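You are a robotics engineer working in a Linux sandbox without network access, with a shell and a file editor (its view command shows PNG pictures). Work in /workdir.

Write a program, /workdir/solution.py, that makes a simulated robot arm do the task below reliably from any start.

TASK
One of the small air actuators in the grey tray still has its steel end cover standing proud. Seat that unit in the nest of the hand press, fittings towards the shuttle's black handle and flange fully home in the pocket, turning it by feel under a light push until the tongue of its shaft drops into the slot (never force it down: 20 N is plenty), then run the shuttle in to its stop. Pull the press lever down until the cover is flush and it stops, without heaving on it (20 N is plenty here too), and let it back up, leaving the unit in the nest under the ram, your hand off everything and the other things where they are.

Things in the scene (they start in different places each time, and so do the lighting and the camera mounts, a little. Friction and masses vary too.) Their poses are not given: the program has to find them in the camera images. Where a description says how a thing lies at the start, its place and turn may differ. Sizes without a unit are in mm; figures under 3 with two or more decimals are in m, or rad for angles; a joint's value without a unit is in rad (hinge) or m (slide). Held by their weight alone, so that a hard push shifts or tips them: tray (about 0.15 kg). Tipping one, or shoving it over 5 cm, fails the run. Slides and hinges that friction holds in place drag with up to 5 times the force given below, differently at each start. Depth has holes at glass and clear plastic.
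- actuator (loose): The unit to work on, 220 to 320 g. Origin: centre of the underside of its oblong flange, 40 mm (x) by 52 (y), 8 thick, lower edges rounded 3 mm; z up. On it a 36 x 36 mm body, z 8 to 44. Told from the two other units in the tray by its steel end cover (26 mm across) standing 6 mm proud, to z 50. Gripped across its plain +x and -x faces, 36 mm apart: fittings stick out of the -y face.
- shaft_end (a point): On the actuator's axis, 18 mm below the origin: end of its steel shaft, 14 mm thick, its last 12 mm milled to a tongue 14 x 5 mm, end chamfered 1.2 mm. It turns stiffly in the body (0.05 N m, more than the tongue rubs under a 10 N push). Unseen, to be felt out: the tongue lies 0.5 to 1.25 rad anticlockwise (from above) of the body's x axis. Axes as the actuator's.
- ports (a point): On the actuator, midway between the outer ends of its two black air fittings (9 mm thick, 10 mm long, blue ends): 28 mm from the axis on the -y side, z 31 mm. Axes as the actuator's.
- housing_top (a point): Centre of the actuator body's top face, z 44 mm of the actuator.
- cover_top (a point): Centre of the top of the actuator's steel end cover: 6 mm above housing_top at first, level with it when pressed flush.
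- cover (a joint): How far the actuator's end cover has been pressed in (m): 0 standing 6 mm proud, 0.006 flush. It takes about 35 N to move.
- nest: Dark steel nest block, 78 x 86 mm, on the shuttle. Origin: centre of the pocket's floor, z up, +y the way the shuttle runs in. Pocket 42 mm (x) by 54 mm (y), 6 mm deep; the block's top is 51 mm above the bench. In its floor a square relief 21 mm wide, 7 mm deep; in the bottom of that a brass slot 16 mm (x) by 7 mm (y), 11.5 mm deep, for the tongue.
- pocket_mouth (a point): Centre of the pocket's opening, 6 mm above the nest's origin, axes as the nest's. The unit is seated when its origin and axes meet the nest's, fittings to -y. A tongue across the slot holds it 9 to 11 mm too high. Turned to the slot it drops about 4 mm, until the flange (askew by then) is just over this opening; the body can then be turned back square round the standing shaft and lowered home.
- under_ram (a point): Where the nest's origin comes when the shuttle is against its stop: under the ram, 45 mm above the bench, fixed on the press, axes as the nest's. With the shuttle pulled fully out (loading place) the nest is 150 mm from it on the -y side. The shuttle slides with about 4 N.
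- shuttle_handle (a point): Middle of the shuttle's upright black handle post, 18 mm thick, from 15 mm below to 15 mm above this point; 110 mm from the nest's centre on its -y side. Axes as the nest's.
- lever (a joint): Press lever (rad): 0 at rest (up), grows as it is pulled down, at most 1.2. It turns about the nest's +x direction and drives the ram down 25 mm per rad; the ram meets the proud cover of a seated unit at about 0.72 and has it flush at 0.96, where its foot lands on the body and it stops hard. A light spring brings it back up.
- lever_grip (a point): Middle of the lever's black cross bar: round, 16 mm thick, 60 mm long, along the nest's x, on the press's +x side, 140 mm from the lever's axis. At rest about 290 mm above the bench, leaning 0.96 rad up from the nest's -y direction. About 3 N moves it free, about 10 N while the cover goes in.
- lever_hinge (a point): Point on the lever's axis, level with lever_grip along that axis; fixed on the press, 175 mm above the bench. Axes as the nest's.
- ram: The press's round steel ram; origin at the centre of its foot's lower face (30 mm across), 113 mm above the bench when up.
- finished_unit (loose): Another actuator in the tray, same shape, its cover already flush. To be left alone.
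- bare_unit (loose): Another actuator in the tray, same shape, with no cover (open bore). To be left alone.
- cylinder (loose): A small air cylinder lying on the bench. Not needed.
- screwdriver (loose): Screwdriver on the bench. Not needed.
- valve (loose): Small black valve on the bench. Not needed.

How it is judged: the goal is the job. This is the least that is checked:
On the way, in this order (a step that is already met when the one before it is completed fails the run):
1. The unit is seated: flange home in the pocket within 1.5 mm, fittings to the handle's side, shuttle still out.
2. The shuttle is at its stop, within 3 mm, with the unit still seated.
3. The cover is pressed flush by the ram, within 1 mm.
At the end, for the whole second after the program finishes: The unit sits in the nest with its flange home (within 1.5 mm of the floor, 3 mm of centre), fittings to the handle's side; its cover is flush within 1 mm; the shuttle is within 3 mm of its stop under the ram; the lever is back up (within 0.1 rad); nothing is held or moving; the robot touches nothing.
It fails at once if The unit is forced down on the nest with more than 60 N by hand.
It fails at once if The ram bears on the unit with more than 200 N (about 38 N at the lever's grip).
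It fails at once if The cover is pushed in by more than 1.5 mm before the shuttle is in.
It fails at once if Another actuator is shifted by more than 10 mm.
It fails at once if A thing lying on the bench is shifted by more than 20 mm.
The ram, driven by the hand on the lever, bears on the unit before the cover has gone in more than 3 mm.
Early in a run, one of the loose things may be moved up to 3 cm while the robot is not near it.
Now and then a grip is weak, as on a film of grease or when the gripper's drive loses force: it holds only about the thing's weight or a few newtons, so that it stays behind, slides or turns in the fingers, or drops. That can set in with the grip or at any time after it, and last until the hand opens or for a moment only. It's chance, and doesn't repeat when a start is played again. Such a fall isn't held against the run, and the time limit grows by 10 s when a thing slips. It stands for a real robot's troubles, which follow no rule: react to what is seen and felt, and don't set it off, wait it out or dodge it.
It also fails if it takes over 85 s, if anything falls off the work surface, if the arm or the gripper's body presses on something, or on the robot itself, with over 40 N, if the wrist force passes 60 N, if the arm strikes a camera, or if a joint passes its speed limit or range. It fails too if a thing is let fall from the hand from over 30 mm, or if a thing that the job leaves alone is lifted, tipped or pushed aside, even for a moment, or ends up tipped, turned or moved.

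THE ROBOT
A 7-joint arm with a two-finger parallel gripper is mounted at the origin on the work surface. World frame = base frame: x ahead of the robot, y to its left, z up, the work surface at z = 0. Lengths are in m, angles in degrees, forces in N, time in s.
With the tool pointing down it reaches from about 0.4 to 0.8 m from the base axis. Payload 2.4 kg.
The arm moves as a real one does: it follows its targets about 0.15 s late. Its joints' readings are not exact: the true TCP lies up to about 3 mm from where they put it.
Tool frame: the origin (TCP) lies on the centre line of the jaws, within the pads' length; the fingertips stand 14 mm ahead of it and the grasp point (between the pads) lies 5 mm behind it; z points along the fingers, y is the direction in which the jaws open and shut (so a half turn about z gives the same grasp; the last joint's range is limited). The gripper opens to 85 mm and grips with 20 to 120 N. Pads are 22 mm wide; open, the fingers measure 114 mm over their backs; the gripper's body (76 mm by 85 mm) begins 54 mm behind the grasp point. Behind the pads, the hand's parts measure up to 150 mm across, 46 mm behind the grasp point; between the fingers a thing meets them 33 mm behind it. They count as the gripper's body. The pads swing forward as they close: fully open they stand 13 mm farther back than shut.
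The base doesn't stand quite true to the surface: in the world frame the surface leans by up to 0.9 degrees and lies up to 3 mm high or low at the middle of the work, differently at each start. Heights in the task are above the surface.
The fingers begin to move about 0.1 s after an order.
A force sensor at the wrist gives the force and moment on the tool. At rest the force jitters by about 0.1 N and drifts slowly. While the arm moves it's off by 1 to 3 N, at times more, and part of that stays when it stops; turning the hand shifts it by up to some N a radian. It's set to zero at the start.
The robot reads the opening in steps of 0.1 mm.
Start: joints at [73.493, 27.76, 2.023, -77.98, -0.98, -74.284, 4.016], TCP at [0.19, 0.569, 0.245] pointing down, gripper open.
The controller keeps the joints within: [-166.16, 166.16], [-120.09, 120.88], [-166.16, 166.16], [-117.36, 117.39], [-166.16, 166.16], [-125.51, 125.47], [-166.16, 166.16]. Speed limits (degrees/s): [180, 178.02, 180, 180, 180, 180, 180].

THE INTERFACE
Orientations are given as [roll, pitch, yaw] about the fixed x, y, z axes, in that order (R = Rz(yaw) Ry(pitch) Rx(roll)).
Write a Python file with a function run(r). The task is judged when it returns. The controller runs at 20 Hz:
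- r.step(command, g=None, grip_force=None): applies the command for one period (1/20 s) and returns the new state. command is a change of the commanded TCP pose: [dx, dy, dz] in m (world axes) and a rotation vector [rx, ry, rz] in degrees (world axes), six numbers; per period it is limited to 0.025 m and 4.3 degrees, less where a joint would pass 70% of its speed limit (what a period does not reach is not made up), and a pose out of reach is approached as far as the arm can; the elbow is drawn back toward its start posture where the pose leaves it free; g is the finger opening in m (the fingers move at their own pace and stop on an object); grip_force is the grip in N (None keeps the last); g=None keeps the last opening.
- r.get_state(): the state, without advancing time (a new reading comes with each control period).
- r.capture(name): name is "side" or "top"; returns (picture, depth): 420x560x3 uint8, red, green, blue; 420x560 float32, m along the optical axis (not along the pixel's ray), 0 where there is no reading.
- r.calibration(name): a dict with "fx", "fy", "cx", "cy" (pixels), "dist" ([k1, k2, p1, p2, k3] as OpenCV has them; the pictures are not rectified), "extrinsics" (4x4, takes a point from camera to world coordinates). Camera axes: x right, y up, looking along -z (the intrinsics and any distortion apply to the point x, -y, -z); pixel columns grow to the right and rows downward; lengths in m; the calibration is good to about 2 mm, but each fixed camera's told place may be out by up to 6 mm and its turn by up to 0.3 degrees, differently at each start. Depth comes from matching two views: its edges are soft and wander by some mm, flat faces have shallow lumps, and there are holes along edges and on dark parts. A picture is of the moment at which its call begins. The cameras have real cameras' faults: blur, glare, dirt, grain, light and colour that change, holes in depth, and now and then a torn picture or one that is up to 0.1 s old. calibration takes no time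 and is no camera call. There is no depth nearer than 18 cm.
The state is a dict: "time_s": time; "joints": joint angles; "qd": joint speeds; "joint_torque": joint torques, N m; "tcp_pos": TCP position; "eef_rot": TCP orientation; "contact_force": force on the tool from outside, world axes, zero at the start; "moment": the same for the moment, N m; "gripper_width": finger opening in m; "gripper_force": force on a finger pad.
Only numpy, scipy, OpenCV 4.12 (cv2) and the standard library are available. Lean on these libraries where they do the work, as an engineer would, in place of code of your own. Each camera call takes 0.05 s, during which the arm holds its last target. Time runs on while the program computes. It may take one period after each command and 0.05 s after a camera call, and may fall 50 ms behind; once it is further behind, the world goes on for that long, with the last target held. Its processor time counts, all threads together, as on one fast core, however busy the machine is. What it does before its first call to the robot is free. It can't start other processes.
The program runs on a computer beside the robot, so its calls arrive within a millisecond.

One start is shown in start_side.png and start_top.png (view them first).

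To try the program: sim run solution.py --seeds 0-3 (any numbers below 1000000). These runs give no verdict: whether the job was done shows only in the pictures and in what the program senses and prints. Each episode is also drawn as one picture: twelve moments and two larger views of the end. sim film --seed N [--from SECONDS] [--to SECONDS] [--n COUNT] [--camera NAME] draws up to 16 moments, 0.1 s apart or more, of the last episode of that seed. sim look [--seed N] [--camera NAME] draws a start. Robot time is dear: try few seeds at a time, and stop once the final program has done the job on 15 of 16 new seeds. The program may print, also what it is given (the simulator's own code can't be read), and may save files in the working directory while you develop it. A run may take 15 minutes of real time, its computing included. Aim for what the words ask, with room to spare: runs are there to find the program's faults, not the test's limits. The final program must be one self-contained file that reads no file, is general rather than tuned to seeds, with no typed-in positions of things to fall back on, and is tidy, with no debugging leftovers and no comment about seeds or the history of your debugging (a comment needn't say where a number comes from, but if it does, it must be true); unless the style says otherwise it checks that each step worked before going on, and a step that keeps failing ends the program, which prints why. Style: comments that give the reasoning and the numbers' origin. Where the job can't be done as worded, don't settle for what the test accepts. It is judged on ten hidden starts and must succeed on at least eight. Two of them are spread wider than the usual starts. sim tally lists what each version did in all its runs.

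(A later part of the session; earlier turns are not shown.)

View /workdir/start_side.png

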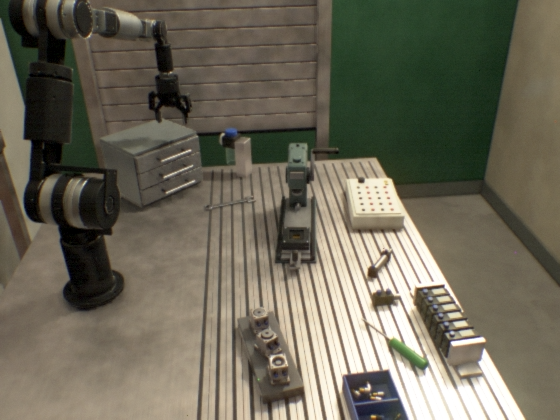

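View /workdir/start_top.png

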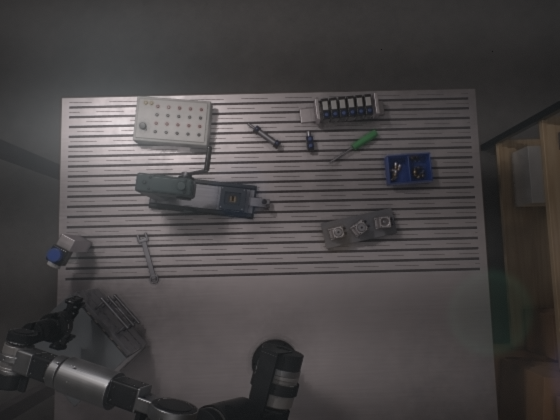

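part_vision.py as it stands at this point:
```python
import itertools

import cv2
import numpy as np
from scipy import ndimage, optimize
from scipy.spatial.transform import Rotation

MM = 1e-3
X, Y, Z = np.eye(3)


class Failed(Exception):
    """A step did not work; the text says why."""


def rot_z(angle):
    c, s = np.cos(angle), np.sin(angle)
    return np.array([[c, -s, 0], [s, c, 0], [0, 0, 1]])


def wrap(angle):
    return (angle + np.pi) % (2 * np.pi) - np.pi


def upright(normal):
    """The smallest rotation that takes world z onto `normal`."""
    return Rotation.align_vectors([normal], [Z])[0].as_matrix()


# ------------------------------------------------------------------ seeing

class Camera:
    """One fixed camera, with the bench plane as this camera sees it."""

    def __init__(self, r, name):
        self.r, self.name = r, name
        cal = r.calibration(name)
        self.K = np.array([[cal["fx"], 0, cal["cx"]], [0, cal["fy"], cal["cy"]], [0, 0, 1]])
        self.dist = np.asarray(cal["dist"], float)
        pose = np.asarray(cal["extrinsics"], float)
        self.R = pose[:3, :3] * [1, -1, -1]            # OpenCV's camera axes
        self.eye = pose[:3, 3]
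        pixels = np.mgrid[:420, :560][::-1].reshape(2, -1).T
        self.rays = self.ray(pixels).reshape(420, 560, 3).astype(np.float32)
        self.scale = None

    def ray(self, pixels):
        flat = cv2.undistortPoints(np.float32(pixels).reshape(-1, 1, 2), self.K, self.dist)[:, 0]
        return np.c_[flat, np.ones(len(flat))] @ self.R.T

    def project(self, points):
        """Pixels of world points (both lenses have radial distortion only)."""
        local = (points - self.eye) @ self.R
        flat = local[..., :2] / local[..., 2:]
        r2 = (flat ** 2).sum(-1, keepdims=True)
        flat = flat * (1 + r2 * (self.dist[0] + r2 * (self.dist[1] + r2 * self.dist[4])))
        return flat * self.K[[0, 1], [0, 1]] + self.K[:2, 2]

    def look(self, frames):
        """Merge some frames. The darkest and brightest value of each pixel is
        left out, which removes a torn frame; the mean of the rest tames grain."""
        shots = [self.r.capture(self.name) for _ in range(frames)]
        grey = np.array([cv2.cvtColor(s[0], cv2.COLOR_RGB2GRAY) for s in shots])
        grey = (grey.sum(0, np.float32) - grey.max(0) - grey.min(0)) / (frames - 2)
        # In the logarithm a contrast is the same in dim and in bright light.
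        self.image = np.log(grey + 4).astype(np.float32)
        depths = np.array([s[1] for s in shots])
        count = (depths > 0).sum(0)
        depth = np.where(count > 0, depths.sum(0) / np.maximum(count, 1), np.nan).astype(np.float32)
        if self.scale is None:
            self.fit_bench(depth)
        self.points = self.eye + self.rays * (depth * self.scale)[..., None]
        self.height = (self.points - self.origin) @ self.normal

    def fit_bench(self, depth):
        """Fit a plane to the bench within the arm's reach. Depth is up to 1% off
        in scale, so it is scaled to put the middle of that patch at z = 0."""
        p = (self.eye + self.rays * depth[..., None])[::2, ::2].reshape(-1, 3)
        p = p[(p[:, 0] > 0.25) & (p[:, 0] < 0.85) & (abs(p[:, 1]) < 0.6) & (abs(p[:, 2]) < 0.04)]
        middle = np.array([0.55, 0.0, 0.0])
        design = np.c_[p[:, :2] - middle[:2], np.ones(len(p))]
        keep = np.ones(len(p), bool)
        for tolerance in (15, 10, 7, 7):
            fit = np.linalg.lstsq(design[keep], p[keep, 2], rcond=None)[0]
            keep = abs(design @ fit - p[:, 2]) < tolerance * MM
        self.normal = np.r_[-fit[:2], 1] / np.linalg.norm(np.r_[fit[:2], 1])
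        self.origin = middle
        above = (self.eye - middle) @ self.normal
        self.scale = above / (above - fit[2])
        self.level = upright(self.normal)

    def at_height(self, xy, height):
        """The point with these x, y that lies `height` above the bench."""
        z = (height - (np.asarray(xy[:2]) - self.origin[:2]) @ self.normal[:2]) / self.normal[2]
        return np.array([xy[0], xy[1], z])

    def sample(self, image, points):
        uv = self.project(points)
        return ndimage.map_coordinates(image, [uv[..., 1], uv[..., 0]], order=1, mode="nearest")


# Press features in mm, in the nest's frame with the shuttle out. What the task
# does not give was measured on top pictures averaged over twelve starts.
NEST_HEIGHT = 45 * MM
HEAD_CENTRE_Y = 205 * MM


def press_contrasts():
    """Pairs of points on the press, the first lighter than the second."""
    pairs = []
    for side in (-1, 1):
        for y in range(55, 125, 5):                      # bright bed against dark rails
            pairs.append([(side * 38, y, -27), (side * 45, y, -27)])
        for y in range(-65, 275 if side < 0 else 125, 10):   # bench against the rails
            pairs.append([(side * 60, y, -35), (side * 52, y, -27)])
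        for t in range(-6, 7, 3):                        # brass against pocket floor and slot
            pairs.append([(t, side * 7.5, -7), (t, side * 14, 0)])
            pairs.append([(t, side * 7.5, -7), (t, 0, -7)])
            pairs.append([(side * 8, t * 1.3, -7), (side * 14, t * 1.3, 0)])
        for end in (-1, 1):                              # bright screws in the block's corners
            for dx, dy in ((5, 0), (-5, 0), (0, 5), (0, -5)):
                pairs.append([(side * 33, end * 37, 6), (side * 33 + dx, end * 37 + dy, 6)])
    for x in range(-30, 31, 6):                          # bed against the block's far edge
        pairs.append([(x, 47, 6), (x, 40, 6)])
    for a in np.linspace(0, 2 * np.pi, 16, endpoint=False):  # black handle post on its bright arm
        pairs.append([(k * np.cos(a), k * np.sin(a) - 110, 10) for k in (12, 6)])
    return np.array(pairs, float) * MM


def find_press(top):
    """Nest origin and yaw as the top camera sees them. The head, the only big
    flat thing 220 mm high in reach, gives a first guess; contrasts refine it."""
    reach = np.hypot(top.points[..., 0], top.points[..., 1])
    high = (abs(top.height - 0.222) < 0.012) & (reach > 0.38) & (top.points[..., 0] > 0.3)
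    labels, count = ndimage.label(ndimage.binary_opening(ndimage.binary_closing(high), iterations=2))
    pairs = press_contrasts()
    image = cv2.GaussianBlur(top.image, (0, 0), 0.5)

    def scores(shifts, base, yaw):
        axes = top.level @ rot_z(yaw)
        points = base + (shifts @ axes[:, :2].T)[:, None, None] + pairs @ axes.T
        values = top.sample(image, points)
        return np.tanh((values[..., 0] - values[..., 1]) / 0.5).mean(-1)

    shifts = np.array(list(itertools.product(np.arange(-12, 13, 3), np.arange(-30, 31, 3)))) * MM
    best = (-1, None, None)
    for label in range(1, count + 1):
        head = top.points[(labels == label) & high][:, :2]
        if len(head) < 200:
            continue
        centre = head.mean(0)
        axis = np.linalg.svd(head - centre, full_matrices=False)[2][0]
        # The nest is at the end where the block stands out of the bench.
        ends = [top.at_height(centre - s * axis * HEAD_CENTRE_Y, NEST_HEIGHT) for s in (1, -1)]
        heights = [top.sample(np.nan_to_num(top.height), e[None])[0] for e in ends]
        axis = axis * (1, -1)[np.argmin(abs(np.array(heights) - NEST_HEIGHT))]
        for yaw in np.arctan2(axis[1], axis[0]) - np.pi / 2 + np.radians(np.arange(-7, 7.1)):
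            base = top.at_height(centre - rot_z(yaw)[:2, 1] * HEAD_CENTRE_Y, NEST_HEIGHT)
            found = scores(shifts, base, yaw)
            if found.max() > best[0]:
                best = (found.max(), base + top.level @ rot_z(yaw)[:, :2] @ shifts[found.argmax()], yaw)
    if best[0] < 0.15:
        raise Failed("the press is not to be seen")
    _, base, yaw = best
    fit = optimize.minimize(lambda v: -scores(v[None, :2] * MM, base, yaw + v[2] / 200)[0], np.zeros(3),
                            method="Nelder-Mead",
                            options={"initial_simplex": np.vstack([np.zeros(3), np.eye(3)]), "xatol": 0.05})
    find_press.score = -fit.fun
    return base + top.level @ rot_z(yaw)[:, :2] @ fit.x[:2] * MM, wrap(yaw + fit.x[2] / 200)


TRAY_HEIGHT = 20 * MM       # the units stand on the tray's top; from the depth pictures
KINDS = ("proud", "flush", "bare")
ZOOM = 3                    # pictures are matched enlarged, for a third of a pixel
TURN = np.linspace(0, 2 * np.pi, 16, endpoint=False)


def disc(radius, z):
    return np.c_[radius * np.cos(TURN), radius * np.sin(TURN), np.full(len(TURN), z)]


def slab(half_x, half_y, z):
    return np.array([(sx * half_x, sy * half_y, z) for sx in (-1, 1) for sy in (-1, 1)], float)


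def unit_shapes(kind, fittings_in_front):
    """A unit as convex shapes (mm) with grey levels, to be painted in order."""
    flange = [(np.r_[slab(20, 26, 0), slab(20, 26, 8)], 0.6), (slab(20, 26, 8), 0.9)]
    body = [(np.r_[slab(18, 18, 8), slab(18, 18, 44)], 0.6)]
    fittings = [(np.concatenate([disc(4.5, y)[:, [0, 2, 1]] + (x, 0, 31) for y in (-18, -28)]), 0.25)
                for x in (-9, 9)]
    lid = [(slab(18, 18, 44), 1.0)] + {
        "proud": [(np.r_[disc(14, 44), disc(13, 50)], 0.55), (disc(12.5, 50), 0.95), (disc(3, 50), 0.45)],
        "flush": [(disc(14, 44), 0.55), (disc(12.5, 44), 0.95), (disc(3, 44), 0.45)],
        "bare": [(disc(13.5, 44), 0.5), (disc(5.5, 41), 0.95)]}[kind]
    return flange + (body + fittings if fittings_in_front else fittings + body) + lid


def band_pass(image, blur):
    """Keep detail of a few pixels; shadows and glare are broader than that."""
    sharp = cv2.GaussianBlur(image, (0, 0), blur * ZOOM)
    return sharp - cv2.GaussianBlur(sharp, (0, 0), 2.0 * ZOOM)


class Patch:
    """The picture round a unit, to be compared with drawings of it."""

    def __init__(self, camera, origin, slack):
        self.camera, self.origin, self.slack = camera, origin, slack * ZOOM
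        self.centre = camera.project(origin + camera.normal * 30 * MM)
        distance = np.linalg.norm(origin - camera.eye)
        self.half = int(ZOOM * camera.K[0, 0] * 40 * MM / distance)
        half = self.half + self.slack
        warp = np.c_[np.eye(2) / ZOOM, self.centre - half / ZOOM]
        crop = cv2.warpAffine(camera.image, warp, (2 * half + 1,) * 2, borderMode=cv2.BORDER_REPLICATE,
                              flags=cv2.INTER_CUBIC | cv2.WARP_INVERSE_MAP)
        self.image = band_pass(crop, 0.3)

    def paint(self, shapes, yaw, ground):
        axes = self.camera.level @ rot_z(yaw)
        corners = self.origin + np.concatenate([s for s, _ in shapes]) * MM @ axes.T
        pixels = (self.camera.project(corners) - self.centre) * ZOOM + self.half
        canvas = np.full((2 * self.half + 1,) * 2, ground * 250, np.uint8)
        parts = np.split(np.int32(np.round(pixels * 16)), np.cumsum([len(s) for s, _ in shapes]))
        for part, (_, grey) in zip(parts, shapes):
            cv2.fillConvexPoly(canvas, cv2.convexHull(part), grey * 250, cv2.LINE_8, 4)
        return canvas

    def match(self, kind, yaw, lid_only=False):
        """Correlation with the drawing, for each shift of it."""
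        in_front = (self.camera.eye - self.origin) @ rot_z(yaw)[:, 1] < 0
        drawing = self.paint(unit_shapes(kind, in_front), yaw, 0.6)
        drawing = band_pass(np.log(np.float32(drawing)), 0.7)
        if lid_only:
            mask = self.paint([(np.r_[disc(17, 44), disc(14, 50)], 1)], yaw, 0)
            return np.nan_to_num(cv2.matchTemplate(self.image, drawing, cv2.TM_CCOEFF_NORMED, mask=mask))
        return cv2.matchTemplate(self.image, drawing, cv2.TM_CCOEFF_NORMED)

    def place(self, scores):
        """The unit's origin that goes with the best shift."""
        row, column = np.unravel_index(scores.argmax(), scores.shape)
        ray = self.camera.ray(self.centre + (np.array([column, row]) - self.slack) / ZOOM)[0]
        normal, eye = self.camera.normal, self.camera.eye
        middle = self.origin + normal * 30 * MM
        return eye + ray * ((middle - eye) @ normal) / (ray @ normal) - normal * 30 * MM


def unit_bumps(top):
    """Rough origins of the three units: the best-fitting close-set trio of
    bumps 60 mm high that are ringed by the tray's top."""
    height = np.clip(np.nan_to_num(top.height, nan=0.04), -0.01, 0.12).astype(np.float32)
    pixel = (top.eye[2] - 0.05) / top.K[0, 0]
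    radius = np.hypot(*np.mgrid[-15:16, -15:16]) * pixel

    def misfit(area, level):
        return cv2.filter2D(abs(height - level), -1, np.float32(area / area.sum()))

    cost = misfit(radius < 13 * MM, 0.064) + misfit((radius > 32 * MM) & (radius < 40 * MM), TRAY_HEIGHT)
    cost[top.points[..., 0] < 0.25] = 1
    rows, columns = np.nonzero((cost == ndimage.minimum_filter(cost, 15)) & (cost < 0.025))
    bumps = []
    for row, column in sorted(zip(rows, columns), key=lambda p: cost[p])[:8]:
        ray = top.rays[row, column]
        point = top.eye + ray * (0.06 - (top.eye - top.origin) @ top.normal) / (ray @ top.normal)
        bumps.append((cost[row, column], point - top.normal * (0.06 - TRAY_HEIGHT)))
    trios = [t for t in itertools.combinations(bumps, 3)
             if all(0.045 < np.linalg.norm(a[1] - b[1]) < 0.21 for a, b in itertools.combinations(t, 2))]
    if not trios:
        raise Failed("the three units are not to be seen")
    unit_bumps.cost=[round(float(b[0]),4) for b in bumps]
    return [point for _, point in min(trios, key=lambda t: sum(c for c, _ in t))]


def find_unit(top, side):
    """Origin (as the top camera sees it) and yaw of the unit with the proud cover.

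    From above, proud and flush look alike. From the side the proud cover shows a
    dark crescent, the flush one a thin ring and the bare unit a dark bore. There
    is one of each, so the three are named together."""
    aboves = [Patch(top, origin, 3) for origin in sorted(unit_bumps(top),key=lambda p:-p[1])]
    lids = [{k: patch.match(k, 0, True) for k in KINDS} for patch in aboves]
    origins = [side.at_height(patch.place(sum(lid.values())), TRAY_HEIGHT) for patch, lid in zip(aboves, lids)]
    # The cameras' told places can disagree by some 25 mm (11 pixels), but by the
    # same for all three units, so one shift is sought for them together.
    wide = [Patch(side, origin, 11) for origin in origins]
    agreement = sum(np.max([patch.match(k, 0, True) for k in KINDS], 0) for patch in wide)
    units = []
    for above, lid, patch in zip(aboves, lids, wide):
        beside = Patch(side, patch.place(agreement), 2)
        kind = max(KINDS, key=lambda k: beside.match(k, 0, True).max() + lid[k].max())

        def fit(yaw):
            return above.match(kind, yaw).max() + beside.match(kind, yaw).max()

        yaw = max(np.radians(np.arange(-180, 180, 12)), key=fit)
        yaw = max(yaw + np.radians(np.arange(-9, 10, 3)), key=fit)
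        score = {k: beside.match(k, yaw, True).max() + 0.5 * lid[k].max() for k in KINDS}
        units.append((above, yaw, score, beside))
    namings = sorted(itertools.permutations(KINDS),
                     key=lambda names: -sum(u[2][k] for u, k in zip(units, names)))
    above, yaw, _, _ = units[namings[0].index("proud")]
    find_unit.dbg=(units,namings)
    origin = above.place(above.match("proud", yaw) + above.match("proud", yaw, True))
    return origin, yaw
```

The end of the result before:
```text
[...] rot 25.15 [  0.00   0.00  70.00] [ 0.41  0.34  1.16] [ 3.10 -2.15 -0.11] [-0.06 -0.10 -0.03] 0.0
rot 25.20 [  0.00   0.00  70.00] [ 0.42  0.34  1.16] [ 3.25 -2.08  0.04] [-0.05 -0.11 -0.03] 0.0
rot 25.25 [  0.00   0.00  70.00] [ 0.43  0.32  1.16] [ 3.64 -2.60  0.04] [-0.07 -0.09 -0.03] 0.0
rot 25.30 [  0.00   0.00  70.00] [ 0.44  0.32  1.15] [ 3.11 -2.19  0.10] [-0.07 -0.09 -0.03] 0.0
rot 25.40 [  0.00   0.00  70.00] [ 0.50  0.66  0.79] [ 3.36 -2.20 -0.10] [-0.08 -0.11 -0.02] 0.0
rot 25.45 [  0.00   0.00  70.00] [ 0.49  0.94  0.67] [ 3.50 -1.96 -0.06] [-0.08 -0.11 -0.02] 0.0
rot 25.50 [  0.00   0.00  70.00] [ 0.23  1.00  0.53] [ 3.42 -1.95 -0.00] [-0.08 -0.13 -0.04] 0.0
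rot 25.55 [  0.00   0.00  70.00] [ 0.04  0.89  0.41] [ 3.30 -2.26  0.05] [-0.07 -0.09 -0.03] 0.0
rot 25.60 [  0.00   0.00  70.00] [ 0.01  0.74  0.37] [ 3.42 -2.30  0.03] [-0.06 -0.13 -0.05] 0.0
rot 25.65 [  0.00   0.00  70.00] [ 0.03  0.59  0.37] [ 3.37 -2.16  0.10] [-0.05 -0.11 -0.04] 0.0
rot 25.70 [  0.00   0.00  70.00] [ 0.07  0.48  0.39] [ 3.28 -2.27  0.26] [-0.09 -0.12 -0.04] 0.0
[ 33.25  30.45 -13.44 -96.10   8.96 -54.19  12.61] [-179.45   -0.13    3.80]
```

```bash
cd /workdir; cat > kin.py <<'E'
import pickle,numpy as np
from scipy.spatial.transform import Rotation as Ro
from scipy.optimize import least_squares
n,F,L=pickle.load(open('data/exp.pkl','rb'))
Q=np.radians([s['joints'] for _,_,s in L[::4]]);P=np.array([s['tcp_pos'] for _,_,s in L[::4]])
def fk(q,d,sg):
    R=np.eye(3);p=np.array([0,0,d[0]])
    for i in range(7):
        R=R@Ro.from_euler('zy'[i%2],q[i]*(sg[i])).as_matrix()
        if i%2: p=p+R@[0,0,d[(i+1)//2]]
    return p
sg=[1,1,1,-1,1,-1,1]
r=least_squares(lambda d:np.ravel([fk(q,d,sg) for q in Q]-P),[.3,.4,.4,.3]);print(r.x,abs(r.fun).max())
d=r.x
for z in (.08,.29,.34,.37): print(z,np.sqrt((d[1]+d[2])**2-(z+d[3]-d[0])**2))
c=d[1]**2+d[2]**2+2*d[1]*d[2]*np.cos(np.radians(117.3))
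for z in (.06,.08,.12): print('min',z,np.sqrt(c-(z+d[3]-d[0])**2))
E
python3 kin.py
```

View /workdir/pics/film_37_0.png

```text
[-3.36988114  0.46894564  0.40348665 -3.31187194] 0.03193565550039096
0.08 0.8614473632108022
0.29 0.800017308802454
0.34 0.7763547991079646
0.37 0.7602277434602318
min 0.06 0.4418372108972166
min 0.08 0.4360043036705145
min 0.12 0.42125884749256937
```

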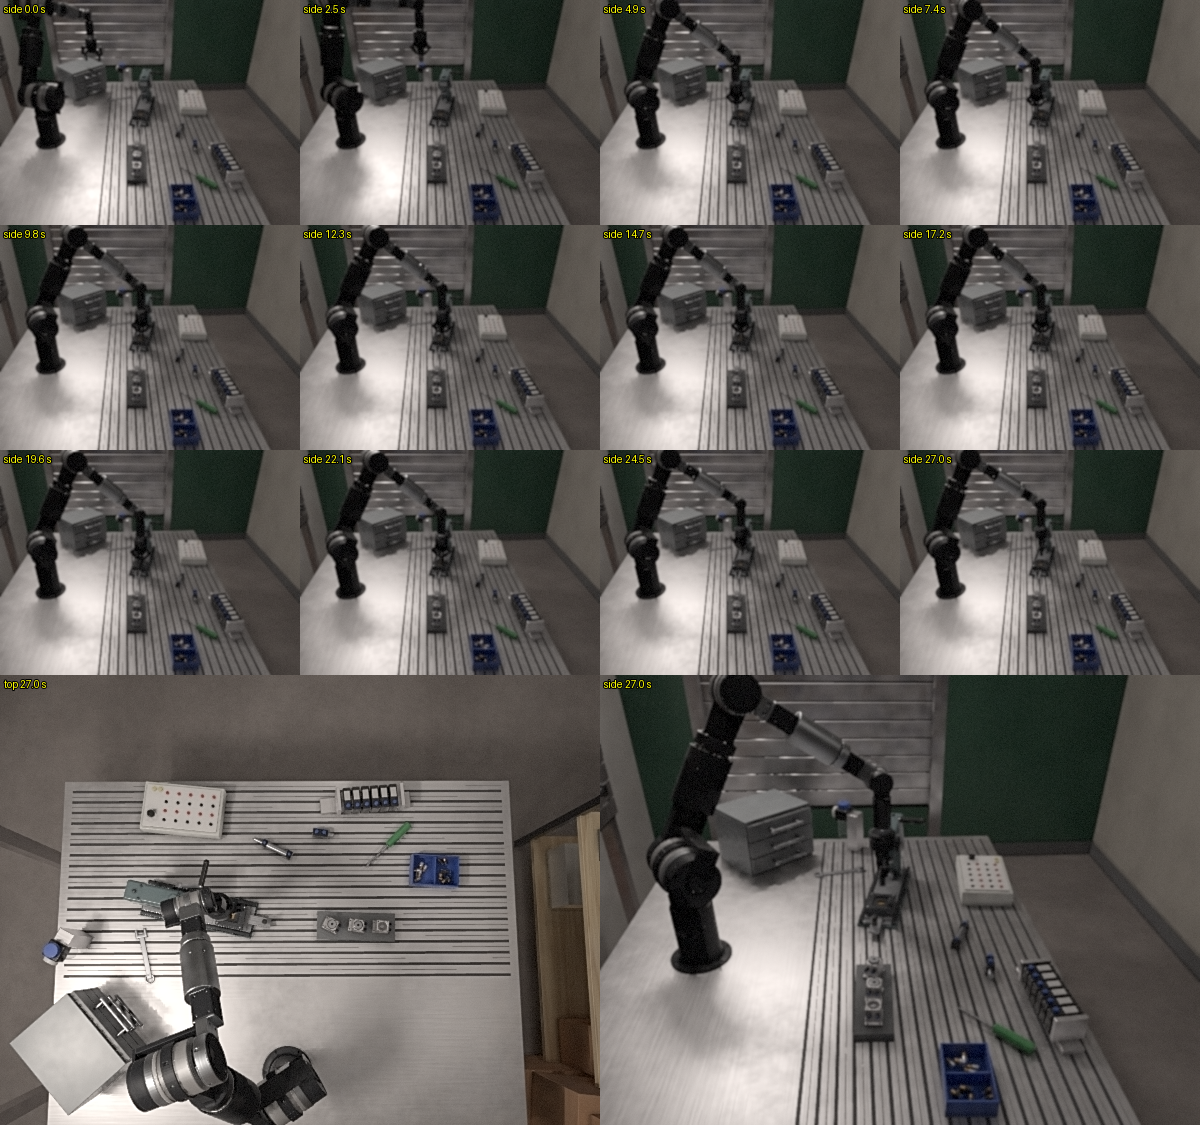

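```bash
cd /workdir; cat > kin.py <<'E'
import pickle,numpy as np
from scipy.spatial.transform import Rotation as Ro
from scipy.optimize import least_squares
import itertools
n,F,L=pickle.load(open('data/exp.pkl','rb'))
Q=np.radians([s['joints'] for _,_,s in L[::3]]);P=np.array([s['tcp_pos'] for _,_,s in L[::3]]);RR=Ro.from_euler('xyz',[s['eef_rot'] for _,_,s in L[::3]],degrees=True)
def rots(q,sg):
    R=Ro.identity(len(q));o=[]
    for i in range(7): R=R*Ro.from_euler('zy'[i%2],q[:,i]*sg[i]);o.append(R)
    return o
best=min(itertools.product((1,-1),repeat=7),key=lambda sg:(lambda e:(e*e[0].inv()).magnitude().max())(rots(Q,sg)[-1].inv()*RR)+(sg[0]<0)+(sg[1]<0))
print(best)
o=[r.as_matrix() for r in rots(Q,best)]
def des(o): return np.concatenate([o[0][:,:,1:],o[1][:,:,2:],o[2][:,:,:2],o[3][:,:,[0,2]],o[4][:,:,1:2],o[5][:,:,[0,2]]],2)
A=des(o).reshape(-1,10);x=np.linalg.lstsq(A,P.ravel(),rcond=None)[0];print(x.round(4),abs(A@x-P.ravel()).max())
g=np.radians(np.array([[0,a,0,b,0,0,0] for a in np.arange(-20,100,1.) for b in np.arange(-117,0,1.)]))
g[:,5]=(np.pi-g[:,1]-best[3]*g[:,3])*best[5]
p=des([r.as_matrix() for r in rots(g,best)])@x
for z in (.06,.1,.29,.33,.37):
    m=abs(p[:,2]-z)<.004;r=np.hypot(p[m,0],p[m,1]);print(z,r.min(),r.max())
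E
python3 kin.py
```

```text
(1, 1, 1, -1, 1, -1, 1)
[ 0.0764  0.2676  0.4399 -0.     -0.0644 -0.      0.4066 -0.0463 -0.
  0.3003] 1.2212453270876722e-15
0.06 0.4345737368983994 0.8423228028310168
0.1 0.4248137382337384 0.8365141380047026
0.29 0.3032299214043425 0.782628936490804
0.33 0.25543177942966916 0.7661252151188173
0.37 0.258189821304342 0.7444984284340764
```

```bash
cd /workdir; cat > part_motion.py <<'E'


# ------------------------------------------------------------------ moving

RATE = 20                   # control periods a second
DOWN = np.diag([1.0, -1.0, -1.0])
SENSOR_ARM = 0.2            # m from the force sensor to the fingertips; measured as moment / force


class Arm:
    """The arm, in mm and in the nest's frame as the top camera first saw it.

    The hand's turn is `yaw` about z, never wrapped because it stands for the last
    joint, and then a small `lean` (a rotation vector) away from straight down."""

    def __init__(self, r, origin, axes):
        self.r, self.origin, self.axes = r, origin, axes
        self.state = r.get_state()
        self.zero, self.zero_moment = np.zeros(3), np.zeros(3)
        turn = axes.T @ Rotation.from_euler("xyz", self.state["eef_rot"], degrees=True).as_matrix() @ DOWN
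        self.yaw = np.arctan2(turn[1, 0], turn[0, 0])
        self.lean = Rotation.from_matrix(turn @ rot_z(-self.yaw)).as_rotvec()
        self.goal = self.pos
        self.sent = self.goal.copy(), self.turn()
        self.watch = None       # called after every period, to raise if something is amiss

    def local(self, point):
        return (point - self.origin) @ self.axes / MM

    def world(self, point):
        return self.origin + self.axes @ point * MM

    def turn(self):
        return Rotation.from_rotvec(self.lean) * Rotation.from_rotvec(self.yaw * Z)

    @property
    def pos(self):
        return self.local(self.state["tcp_pos"])

    @property
    def width(self):
        return self.state["gripper_width"] / MM

    @property
    def moment(self):
        return self.state["moment"] @ self.axes - self.zero_moment

    @property
    def force(self):
        """Force on the fingers since tare(). Sideways it is taken from the moments,
        which are quieter and shift far less when the hand turns."""
        moment = self.moment
        return np.array([-moment[1] / SENSOR_ARM, moment[0] / SENSOR_ARM,
                         self.state["contact_force"] @ self.axes[:, 2] - self.zero[2]])

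    def step(self, opening=None, grip=None):
        turn = self.turn()
        command = np.r_[self.axes @ (self.goal - self.sent[0]) * MM,
                        self.axes @ (turn * self.sent[1].inv()).as_rotvec(degrees=True)]
        self.sent = self.goal.copy(), turn
        self.state = self.r.step(command, g=None if opening is None else opening * MM, grip_force=grip)
        if self.watch:
            self.watch()

    def wait(self, seconds):
        for _ in range(round(seconds * RATE)):
            self.step()

    def tare(self, periods=3):
        """Take the present load as zero; returns by how much the vertical force had changed."""
        readings = []
        for _ in range(periods):
            self.step()
            readings.append(np.r_[self.state["contact_force"] @ self.axes, self.state["moment"] @ self.axes])
        mean = np.mean(readings, 0)
        change = mean[2] - self.zero[2]
        self.zero, self.zero_moment = mean[:3], mean[3:]
        return change

    def move(self, *points, yaw=None, lean=None, speed=300, limit=15):
        """Go through the points in one smooth run, with rounded corners. A force
        over `limit` on the way is a collision: the arm stops and the step fails."""
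        path = np.array([self.goal, *points], float)
        along = np.r_[0, np.cumsum(np.linalg.norm(np.diff(path, axis=0), axis=1) + 1e-9)]
        start = np.r_[self.yaw, self.lean]
        change = np.r_[self.yaw if yaw is None else yaw, self.lean if lean is None else lean] - start
        # Steady speed (turning at most 75 of the 86 degrees/s allowed), smoothed by a short window.
        count = int(np.ceil(RATE * max(along[-1] / speed, np.linalg.norm(change) / np.radians(75), 0.05)))
        share = np.arange(1, count + 1) / count
        poses = np.c_[np.array([np.interp(share * along[-1], along, axis) for axis in path.T]).T,
                      start + share[:, None] * change]
        window = 2 if along[-1] < 25 and abs(change[0]) < 0.1 else 6
        padded = np.vstack([[np.r_[path[0], start]] * (window - 1), poses, [poses[-1]] * (window - 1)])
        for i in range(count + window - 1):
            pose = padded[i:i + window].mean(0)
            self.goal, self.yaw, self.lean = pose[:3], pose[3], pose[4:]
            self.step()
            if np.linalg.norm(self.force) > limit:
                self.goal = self.pos
                self.wait(0.2)
                raise Failed("the hand ran into something on its way")

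    def settle(self):
        """Let the arm catch up. What the controller dropped on the way is made up."""
        for _ in range(3):
            for _ in range(RATE):
                before = self.pos
                self.step()
                if np.linalg.norm(self.pos - before) < 0.25:
                    break
            if np.linalg.norm(self.goal - self.pos) < 2.5:
                return
            target, self.goal = self.goal, self.pos
            self.sent = self.goal.copy(), self.sent[1]
            self.move(target, speed=60)
        raise Failed("the arm does not reach its place")

    def touch(self, direction, reach, speed, force=2.5):
        """Advance until something resists. Returns where the TCP was stopped (None
        if nowhere) and backs off at once: the arm is 4 to 10 N/mm stiff and lags."""
        start = self.goal.copy()
        for i in range(1, int(reach / speed * RATE) + 5):
            self.goal = start + direction * min(i * speed / RATE, reach)
            self.step()
            if -self.force @ direction > force:
                self.goal = start + direction * ((self.pos - start) @ direction - 1.0)
                places = [self.pos]
                for _ in range(3):
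                    self.step()
                    places.append(self.pos)
                return max(places, key=lambda p: p @ direction)
        return None

    def give_way(self, directions, gain=0.05, slack=0.7):
        """Shift the goal along with any force in these directions (mm a period per N)."""
        for direction in directions:
            force = self.force @ direction
            self.goal = self.goal + direction * np.clip(gain * (force - np.clip(force, -slack, slack)), -1, 1)

    def bear_down(self, force):
        """Shift the goal so as to press down with this force."""
        self.goal = self.goal + Z * np.clip(0.03 * (self.force[2] - force), -0.3, 0.3)

    def fingers(self, opening, grip=None, soft=()):
        """Open or close, and wait until the fingers stand."""
        self.step(opening, grip)
        widths = []
        while len(widths) < 5 or (np.ptp(widths[-3:]) > 0.25 and len(widths) < 30):
            self.give_way(soft)
            self.step()
            widths.append(self.width)


# ------------------------------------------------------------------ the job
# Heights are in mm over the pocket's floor.

TIP = 14                    # the shut fingertips stand this far ahead of the TCP
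TIP_HALF = np.array([6.4, 11])      # their half size across and along the pads (6.4 felt out in the pocket)
SQUARE = np.pi / 2          # hand yaw that puts the jaws along x
GRASP = 27                  # TCP over the unit's origin: fingertips about 8 mm clear of the flange
CARRY = 62                  # unit's origin on the way: its shaft clears the other units by 19 mm
LAST_JOINT = np.radians(160)


class Slipped(Failed):
    """The grip did not hold."""


class Job:
    def __init__(self, r):
        self.r = r
        self.top, self.side = Camera(r, "top"), Camera(r, "side")
        self.top.look(6)
        self.side.look(3)
        self.seen_nest, self.press_yaw = find_press(self.top)
        # Each camera's turn is up to 0.3 degrees out, so the mean is the better vertical.
        normal = self.top.normal + self.side.normal
        self.arm = Arm(r, self.seen_nest, upright(normal / np.linalg.norm(normal)) @ rot_z(self.press_yaw))
        self.nest = np.zeros(3)         # the nest's origin, in the arm's own readings
        self.camera_error = np.zeros(3)
        self.square = SQUARE            # hand yaw at which the held unit is square to the nest

    def say(self, text):
        print(f"{self.arm.state['time_s']:5.1f} s  {text}")

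    def feel_nest(self):
        """The camera may be 10 mm out, too much for the slot or for a grasp that must
        not shove the tray. So the shut fingertips feel out the pocket first."""
        arm = self.arm
        rim = np.array([-30, 0, 6 + TIP])
        # Over the press (230 mm) and its lever (300 mm), then down in front of both.
        high = 345 - NEST_HEIGHT / MM
        arm.step(opening=0)
        arm.move(np.r_[arm.goal[:2] * 0.95, high], (-60, -20, high), (-30, -20, 200), rim + 13 * Z,
                 yaw=SQUARE, lean=np.zeros(3), speed=400)
        arm.settle()
        arm.tare()
        hit = arm.touch(-Z, 25, 12)
        if hit is None:
            raise Failed("the nest block is not where it was seen")
        floor = hit[2] - TIP - 6
        over, inside = floor + TIP + 9, floor + TIP + 2
        for x, y in ((0, 0), (9, 0), (-9, 0), (0, 10), (0, -10)):
            arm.move((*arm.goal[:2], over), (x, y, over), speed=80)
            if arm.touch(-Z, over - inside, 15) is None:
                break
        else:
            raise Failed("the pocket is not where it was seen")
        play = np.array([21, 27]) - TIP_HALF
        right = arm.touch(X, 2 * play[0] + 3, 20)
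        if right is None:
            raise Failed("the pocket's wall is not to be felt")
        arm.move(arm.goal - X * (2 * play[0] - 5), speed=70)
        left = arm.touch(-X, 9, 15)
        if left is None or abs(right[0] - left[0] - 2 * play[0]) > 2.5:
            raise Failed("what the fingers feel is not the pocket")
        x = (right[0] + left[0]) / 2
        arm.move((x, y, inside), speed=70)
        # One wall will do along y; the near one, so as not to run the shuttle in.
        near = arm.touch(-Y, 2 * play[1] + 3, 15, force=1.5)
        if near is None:
            raise Failed("the pocket's wall is not to be felt")
        self.nest = np.array([x, near[1] + play[1], floor])
        self.camera_error = self.nest.copy()
        self.say(f"nest felt at {self.nest.round(1)} mm from where it was seen; gap {right[0]-left[0]:.2f}")
        arm.move(arm.goal + 3 * Y, self.nest + (0, 0, CARRY + GRASP))

    def find_unit(self):
        """Look at the tray from the nest, then go there. Returns the unit's origin and the hand's yaw."""
        arm = self.arm
        for _ in range(3):
            arm.step(opening=62)
            self.top.look(6)
            self.side.look(6)
            seen, yaw, seen_from_side = find_unit(self.top, self.side)
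            # Height comes from the bench plane, which both cameras have measured.
            origin = arm.local(seen) + self.camera_error
            origin[2] = self.nest[2] + (TRAY_HEIGHT - NEST_HEIGHT) / MM
            # The last joint stands at the bearing less the hand's yaw. Of the two equal
            # grasps the first leaves more room to turn clockwise, if it is in range.
            bearing = np.arctan2(seen[1], seen[0])
            self.square = SQUARE if bearing - yaw - SQUARE > -LAST_JOINT else -SQUARE
            hand_yaw = self.square + wrap(yaw - self.press_yaw)
            self.say(f"unit seen at {origin.round(1)}, turned {np.degrees(yaw):.0f} degrees")
            arm.move(np.r_[origin[:2], arm.goal[2]], origin + (0, 0, 75), yaw=hand_yaw)
            # Something may have been moved meanwhile; the side camera still sees the cover.
            self.side.look(3)
            patch = Patch(self.side, seen_from_side, 2)
            scores = patch.match("proud", yaw, True)
            self.say(f"recheck {scores.max():.2f} {np.linalg.norm(patch.place(scores)-seen_from_side)/MM:.1f}")
            if scores.max() > 0.5:
                return origin
            self.say("the unit is no longer where it was seen")
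            arm.move(arm.goal + 40 * Z, self.nest + (0, 0, CARRY + GRASP))
            arm.settle()
        return origin

    def check_grip(self):
        if self.arm.width < 30:
            self.arm.watch = None
            raise Slipped("the unit has slipped out of the fingers")

    def pick(self):
        arm = self.arm
        origin = self.find_unit()
        arm.settle()
        arm.tare()
        arm.move(origin + GRASP * Z, speed=70, limit=6)
        arm.settle()
        arm.tare()
        across = rot_z(arm.yaw)[:, 1]
        before = arm.pos
        arm.fingers(0, 70, soft=[across])
        self.say(f"grip {arm.width:.1f} {arm.pos-before} {arm.force}")
        if not 34 < arm.width < 38.5:
            raise Slipped(f"the fingers closed to {arm.width:.0f} mm, not on the body's faces")
        arm.watch = self.check_grip
        # Straight up until the shaft is out of its hole, giving way so as not to drag the tray.
        for _ in range(12):
            arm.goal = arm.goal + 1.7 * Z
            arm.give_way([X, Y])
            arm.step()
        arm.settle()
        weight = -arm.tare(4)
        self.say(f"lifted, weight {weight:.1f} N")
        if weight < 1.2:
            raise Slipped("the unit stayed behind")

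    def find_relief(self):
        """Put the tongue into the relief and centre it between the walls. Returns the
        TCP's place with the tongue on the relief's floor."""
        arm = self.arm
        expected = self.nest + (0, 0, GRASP + 11)
        for dy in (0, 5, -5):
            arm.move(expected + (0, dy, 13), speed=60)
            arm.settle()
            arm.tare()
            hit = arm.touch(-Z, 25, 10)
            self.say(f"touch {hit-expected}")
            if hit is None:
                raise Failed("nothing under the unit")
            arm.move((*arm.goal[:2], hit[2] + 2), speed=20)
            arm.wait(0.1)
            walls = []
            for direction in (Y, -Y):
                walls.append(arm.touch(direction, 12, 10, force=1.5))
                if walls[-1] is None:
                    break
            else:
                self.say(f"walls {walls[0]-expected} {walls[1]-expected}")
                return np.array([expected[0], (walls[0][1] + walls[1][1]) / 2, hit[2]])
            arm.move(np.r_[arm.goal[:2], expected[2] + 13], speed=60)
        raise Failed("the relief is not to be felt")

    def seat(self):
        arm = self.arm
        arm.move(np.r_[arm.goal[:2], self.nest[2] + CARRY + GRASP], self.nest + (0, -30, CARRY + GRASP), self.nest + (0, 0, GRASP + 35),
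                 speed=200, yaw=self.square)
        centre = self.find_relief()
        # The unit's axis is off the hand's along the pads; the hand must circle it.
        offset = np.r_[centre[:2] - self.nest[:2], 0]

        def place(turn):
            return (self.nest + rot_z(turn) @ offset)[:2]

        first, last = (-0.3, -1.5) if self.square > 0 else (np.pi - 1.45, np.pi - 0.25)
        arm.move((*place(0), centre[2] + 1.5), speed=30)
        arm.move((*place(first), centre[2] + 1.5), yaw=self.square + first)
        arm.touch(-Z, 4, 6)
        shift = np.zeros(2)
        turn = first
        for _ in range(8):
            arm.bear_down(6)
            arm.step()
        while arm.pos[2] > centre[2] - 3 and abs(turn - first) < abs(last - first):
            turn += np.sign(last - first) * np.radians(20) / RATE
            arm.yaw = self.square + turn
            arm.goal[:2] = place(turn) + shift
            arm.give_way([X, Y], slack=2)
            shift = arm.goal[:2] - place(turn)
            arm.bear_down(6)
            arm.step()
        self.say(f"turned {np.degrees(turn):.0f}, drop {centre[2]-arm.pos[2]:.1f} shift {shift}")
        askew = self.rest(6)
        self.say(f"askew {centre[2]-askew:.1f}")
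        arm.goal[2] = askew + 1
        while turn != 0:
            turn -= np.clip(turn, -np.radians(50) / RATE, np.radians(50) / RATE)
            arm.yaw = self.square + turn
            arm.goal[:2] = place(turn) + shift
            arm.give_way([X, Y], slack=1)
            shift = arm.goal[:2] - place(turn)
            arm.step()
        arm.wait(0.2)
        home = self.rest(10)
        self.say(f"home {askew-home:.1f} {arm.pos-self.nest}")
        arm.goal[2] = home
        arm.wait(0.2)
        arm.watch = None
        arm.fingers(55)

    def rest(self, force):
        """Lower until the unit stands on something; returns the TCP's height."""
        arm = self.arm
        heights = []
        for _ in range(4 * RATE):
            arm.bear_down(force)
            arm.give_way([X, Y], slack=1.5)
            arm.step()
            heights.append(arm.pos[2])
            if len(heights) > 5 and np.ptp(heights[-5:]) < 0.1 and arm.force[2] > 0.7 * force:
                break
        return heights[-1]

    def cover_height(self):
        arm = self.arm
        arm.move(self.nest + (0, 0, 50 + TIP + 14), speed=120)
        arm.fingers(0, 20)
        arm.tare()
        hit = arm.touch(-Z, 24, 10)
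        self.say(f"cover {hit[2]-TIP-self.nest[2]:.2f}")

    def run_in(self):
        arm = self.arm
        behind = self.nest + (0, -110 - 9 - TIP_HALF[1] - 6, TIP - 8)
        arm.move(arm.goal + 8 * Z, behind + 65 * Z, behind, yaw=SQUARE, speed=250)
        arm.settle()
        arm.tare()
        arm.move(behind + 8 * Y, speed=25, limit=30)
        arm.move(behind + 132 * Y, speed=80, limit=35)
        drag = -arm.force[1]
        stop = arm.touch(Y, 35, 15, force=drag + 8)
        self.say(f"drag {drag:.1f} stop {stop-behind}")
        self.ram = np.array([self.nest[0], stop[1] + TIP_HALF[1] + 9 + 110, self.nest[2]])
        arm.move(arm.goal - 10 * Y, speed=60, limit=45)

    def pull(self):
        arm = self.arm
        hinge = self.ram + (85, -4, 130)

        def outward(angle):
            return np.array([0, -np.cos(0.96 - angle), np.sin(0.96 - angle)])

        def onward(angle):
            return np.cross(X, outward(angle))

        bar = hinge + 140 * outward(0)
        arm.step(opening=50)
        arm.move(arm.goal + (0, -30, 60), bar + (-85, -80, 30), bar + (0, 0, 35), yaw=0)
        arm.settle()
        arm.tare()
        arm.move(bar - 5 * Z, speed=70, limit=6)
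        arm.settle()
        arm.fingers(0, 35, soft=[Y])
        for _ in range(6):
            arm.give_way([Y]); arm.step()
        self.say(f"bar {arm.width:.1f} {arm.pos-bar} {arm.force}")
        angle = 0
        slip = 0
        strain = []
        while angle < 1.15:
            load = -arm.force @ onward(angle)
            speed = min(80 if angle < 0.62 else 25, 3 * (20 - load))
            turn = speed / RATE / 140
            arm.goal = arm.goal + 140 * (outward(angle + turn) - outward(angle))
            angle += turn
            arm.give_way([outward(angle), X], gain=0.06)
            arm.step()
            strain.append(arm.pos @ onward(0.96))
            if len(strain) > 8 and load > 16 and np.ptp(strain[-6:]) < 0.3:
                break
        self.say(f"lever {angle:.3f} {arm.pos-hinge} {arm.force}")
        while angle > 0.04:
            turn = -90 / RATE / 140
            arm.goal = arm.goal + 140 * (outward(angle + turn) - outward(angle))
            angle += turn
            arm.give_way([outward(angle), X], gain=0.06)
            arm.step()
        arm.wait(0.3)
        arm.fingers(50)
        arm.move(arm.goal + 45 * Z)
        arm.settle()


def run(r):
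    cv2.setNumThreads(1)
    job = Job(r)
    job.feel_nest()
    job.pick()
    job.seat()
    job.cover_height()
    job.run_in()
    job.pull()
    job.say("done")
E
python3 - <<'E'
s=open('part_vision.py').read()
s=s.replace('above, yaw, _, _ = units[','above, yaw, _, beside = units[').replace("    return origin, yaw\n","    return origin, yaw, beside.origin\n")
open('part_vision.py','w').write(s)
E
sed -i 's/o,uy=V/o,uy,_=V/' tv.py
cat > part_dev.py <<'E'


_run=run
def run(r):
    import pickle,time,sys,traceback
    LOG=[];ARM=[];PICS=[]
    st=Arm.step
    def step(s,*a,**k):
        if not ARM: ARM.append(s)
        f=sys._getframe(1);nm=[]
        while f and f.f_code.co_name not in('run','_run'): nm.append(f.f_code.co_name);f=f.f_back
        try: st(s,*a,**k)
        finally: LOG.append(('/'.join(nm[::-1][-3:]),s.state['time_s'],s.goal.copy(),s.pos,s.yaw,s.force,s.moment,s.width,s.state['gripper_force'],s.state['joints'],s.state['contact_force']@s.axes-s.zero))
    Arm.step=step
    try: _run(r)
    except Exception: traceback.print_exc(file=sys.stdout)
    name='data/log_%d.pkl'%(int(time.time()*1000)%10**8);print(name)
    J=np.array([l[9] for l in LOG]);print('j4min %.1f j7 %.0f %.0f'%(J[:,3].min(),J[:,6].min(),J[:,6].max()))
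    pickle.dump(LOG,open(name,'wb'))
E
cat > show.py <<'E'
import pickle,numpy as np,sys
L=pickle.load(open(f'data/log_{sys.argv[1]}.pkl','rb'));a,b=float(sys.argv[2]),float(sys.argv[3]);k=int(sys.argv[4]) if len(sys.argv)>4 else 1
f=lambda v,w=6,p=1:' '.join(f'{x:{w}.{p}f}' for x in v)
for l in [l for l in L if a<=l[1]<=b][::k]: print(f'{l[0][-22:]:22}{l[1]:6.2f} p',f(l[3],7,2),'e',f(l[2]-l[3],5),f'y{np.degrees(l[4]):5.0f} F',f(l[5],5),f'Mz{l[6][2]:6.2f} w{l[7]:5.1f} g{l[8]:4.0f}')
E
cat part_vision.py part_motion.py part_dev.py > dev.py; sim run dev.py --seeds 0-0
```

```text
seed 0: ran (54.29 s, 0.44 s of it while the program computed)
  peaks (forces smoothed over 0.04 s; joint_speed as a share of its limit): {'wrist_N': 25.97, 'joint_speed': 0.38}
  printed:
     10.1 s  nest felt at [-4.1 -5.1  2.2] mm from where it was seen; gap 29.24
     10.7 s  unit seen at [  27.8 -326.   -22.8], turned -27 degrees
     13.1 s  recheck 0.78 1.4
     15.3 s  grip 35.2 [ 0.0455262  -0.0239785  -0.08657403] [-1.4487273   1.10081495  9.63658167]
     16.3 s  lifted, weight 2.4 N
     21.4 s  touch [ 0.16646373  0.33417406 -5.64998736]
     23.2 s  walls [-0.07192981  2.71634808 -2.87372218] [ 0.10953313 -4.83832585 -3.25001099]
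     26.9 s  turned -57, drop 3.1 shift [0. 0.]
     27.6 s  askew 4.6
     30.7 s  home 6.0 [ 0.11912528 -1.00036119 21.71612568]
     34.5 s  cover 50.07
     39.8 s  drag 3.7 stop [  0.52997849 146.12690529   0.41058632]
     44.4 s  bar 14.8 [ 0.09074611  1.12909971 -4.93507599] [ 0.35175934  2.43403692 -3.13771761]
     49.9 s  lever 0.993 [  -0.3136536  -136.78840439  -10.06565683] [-2.73364798 -1.75945454 22.37198269]
     53.0 s  done
    data/log_20052987.pkl
    j4min -110.6 j7 -84 36
seed 0 drawn, picture: /workdir/pics/film_38_0.png
1 run
```

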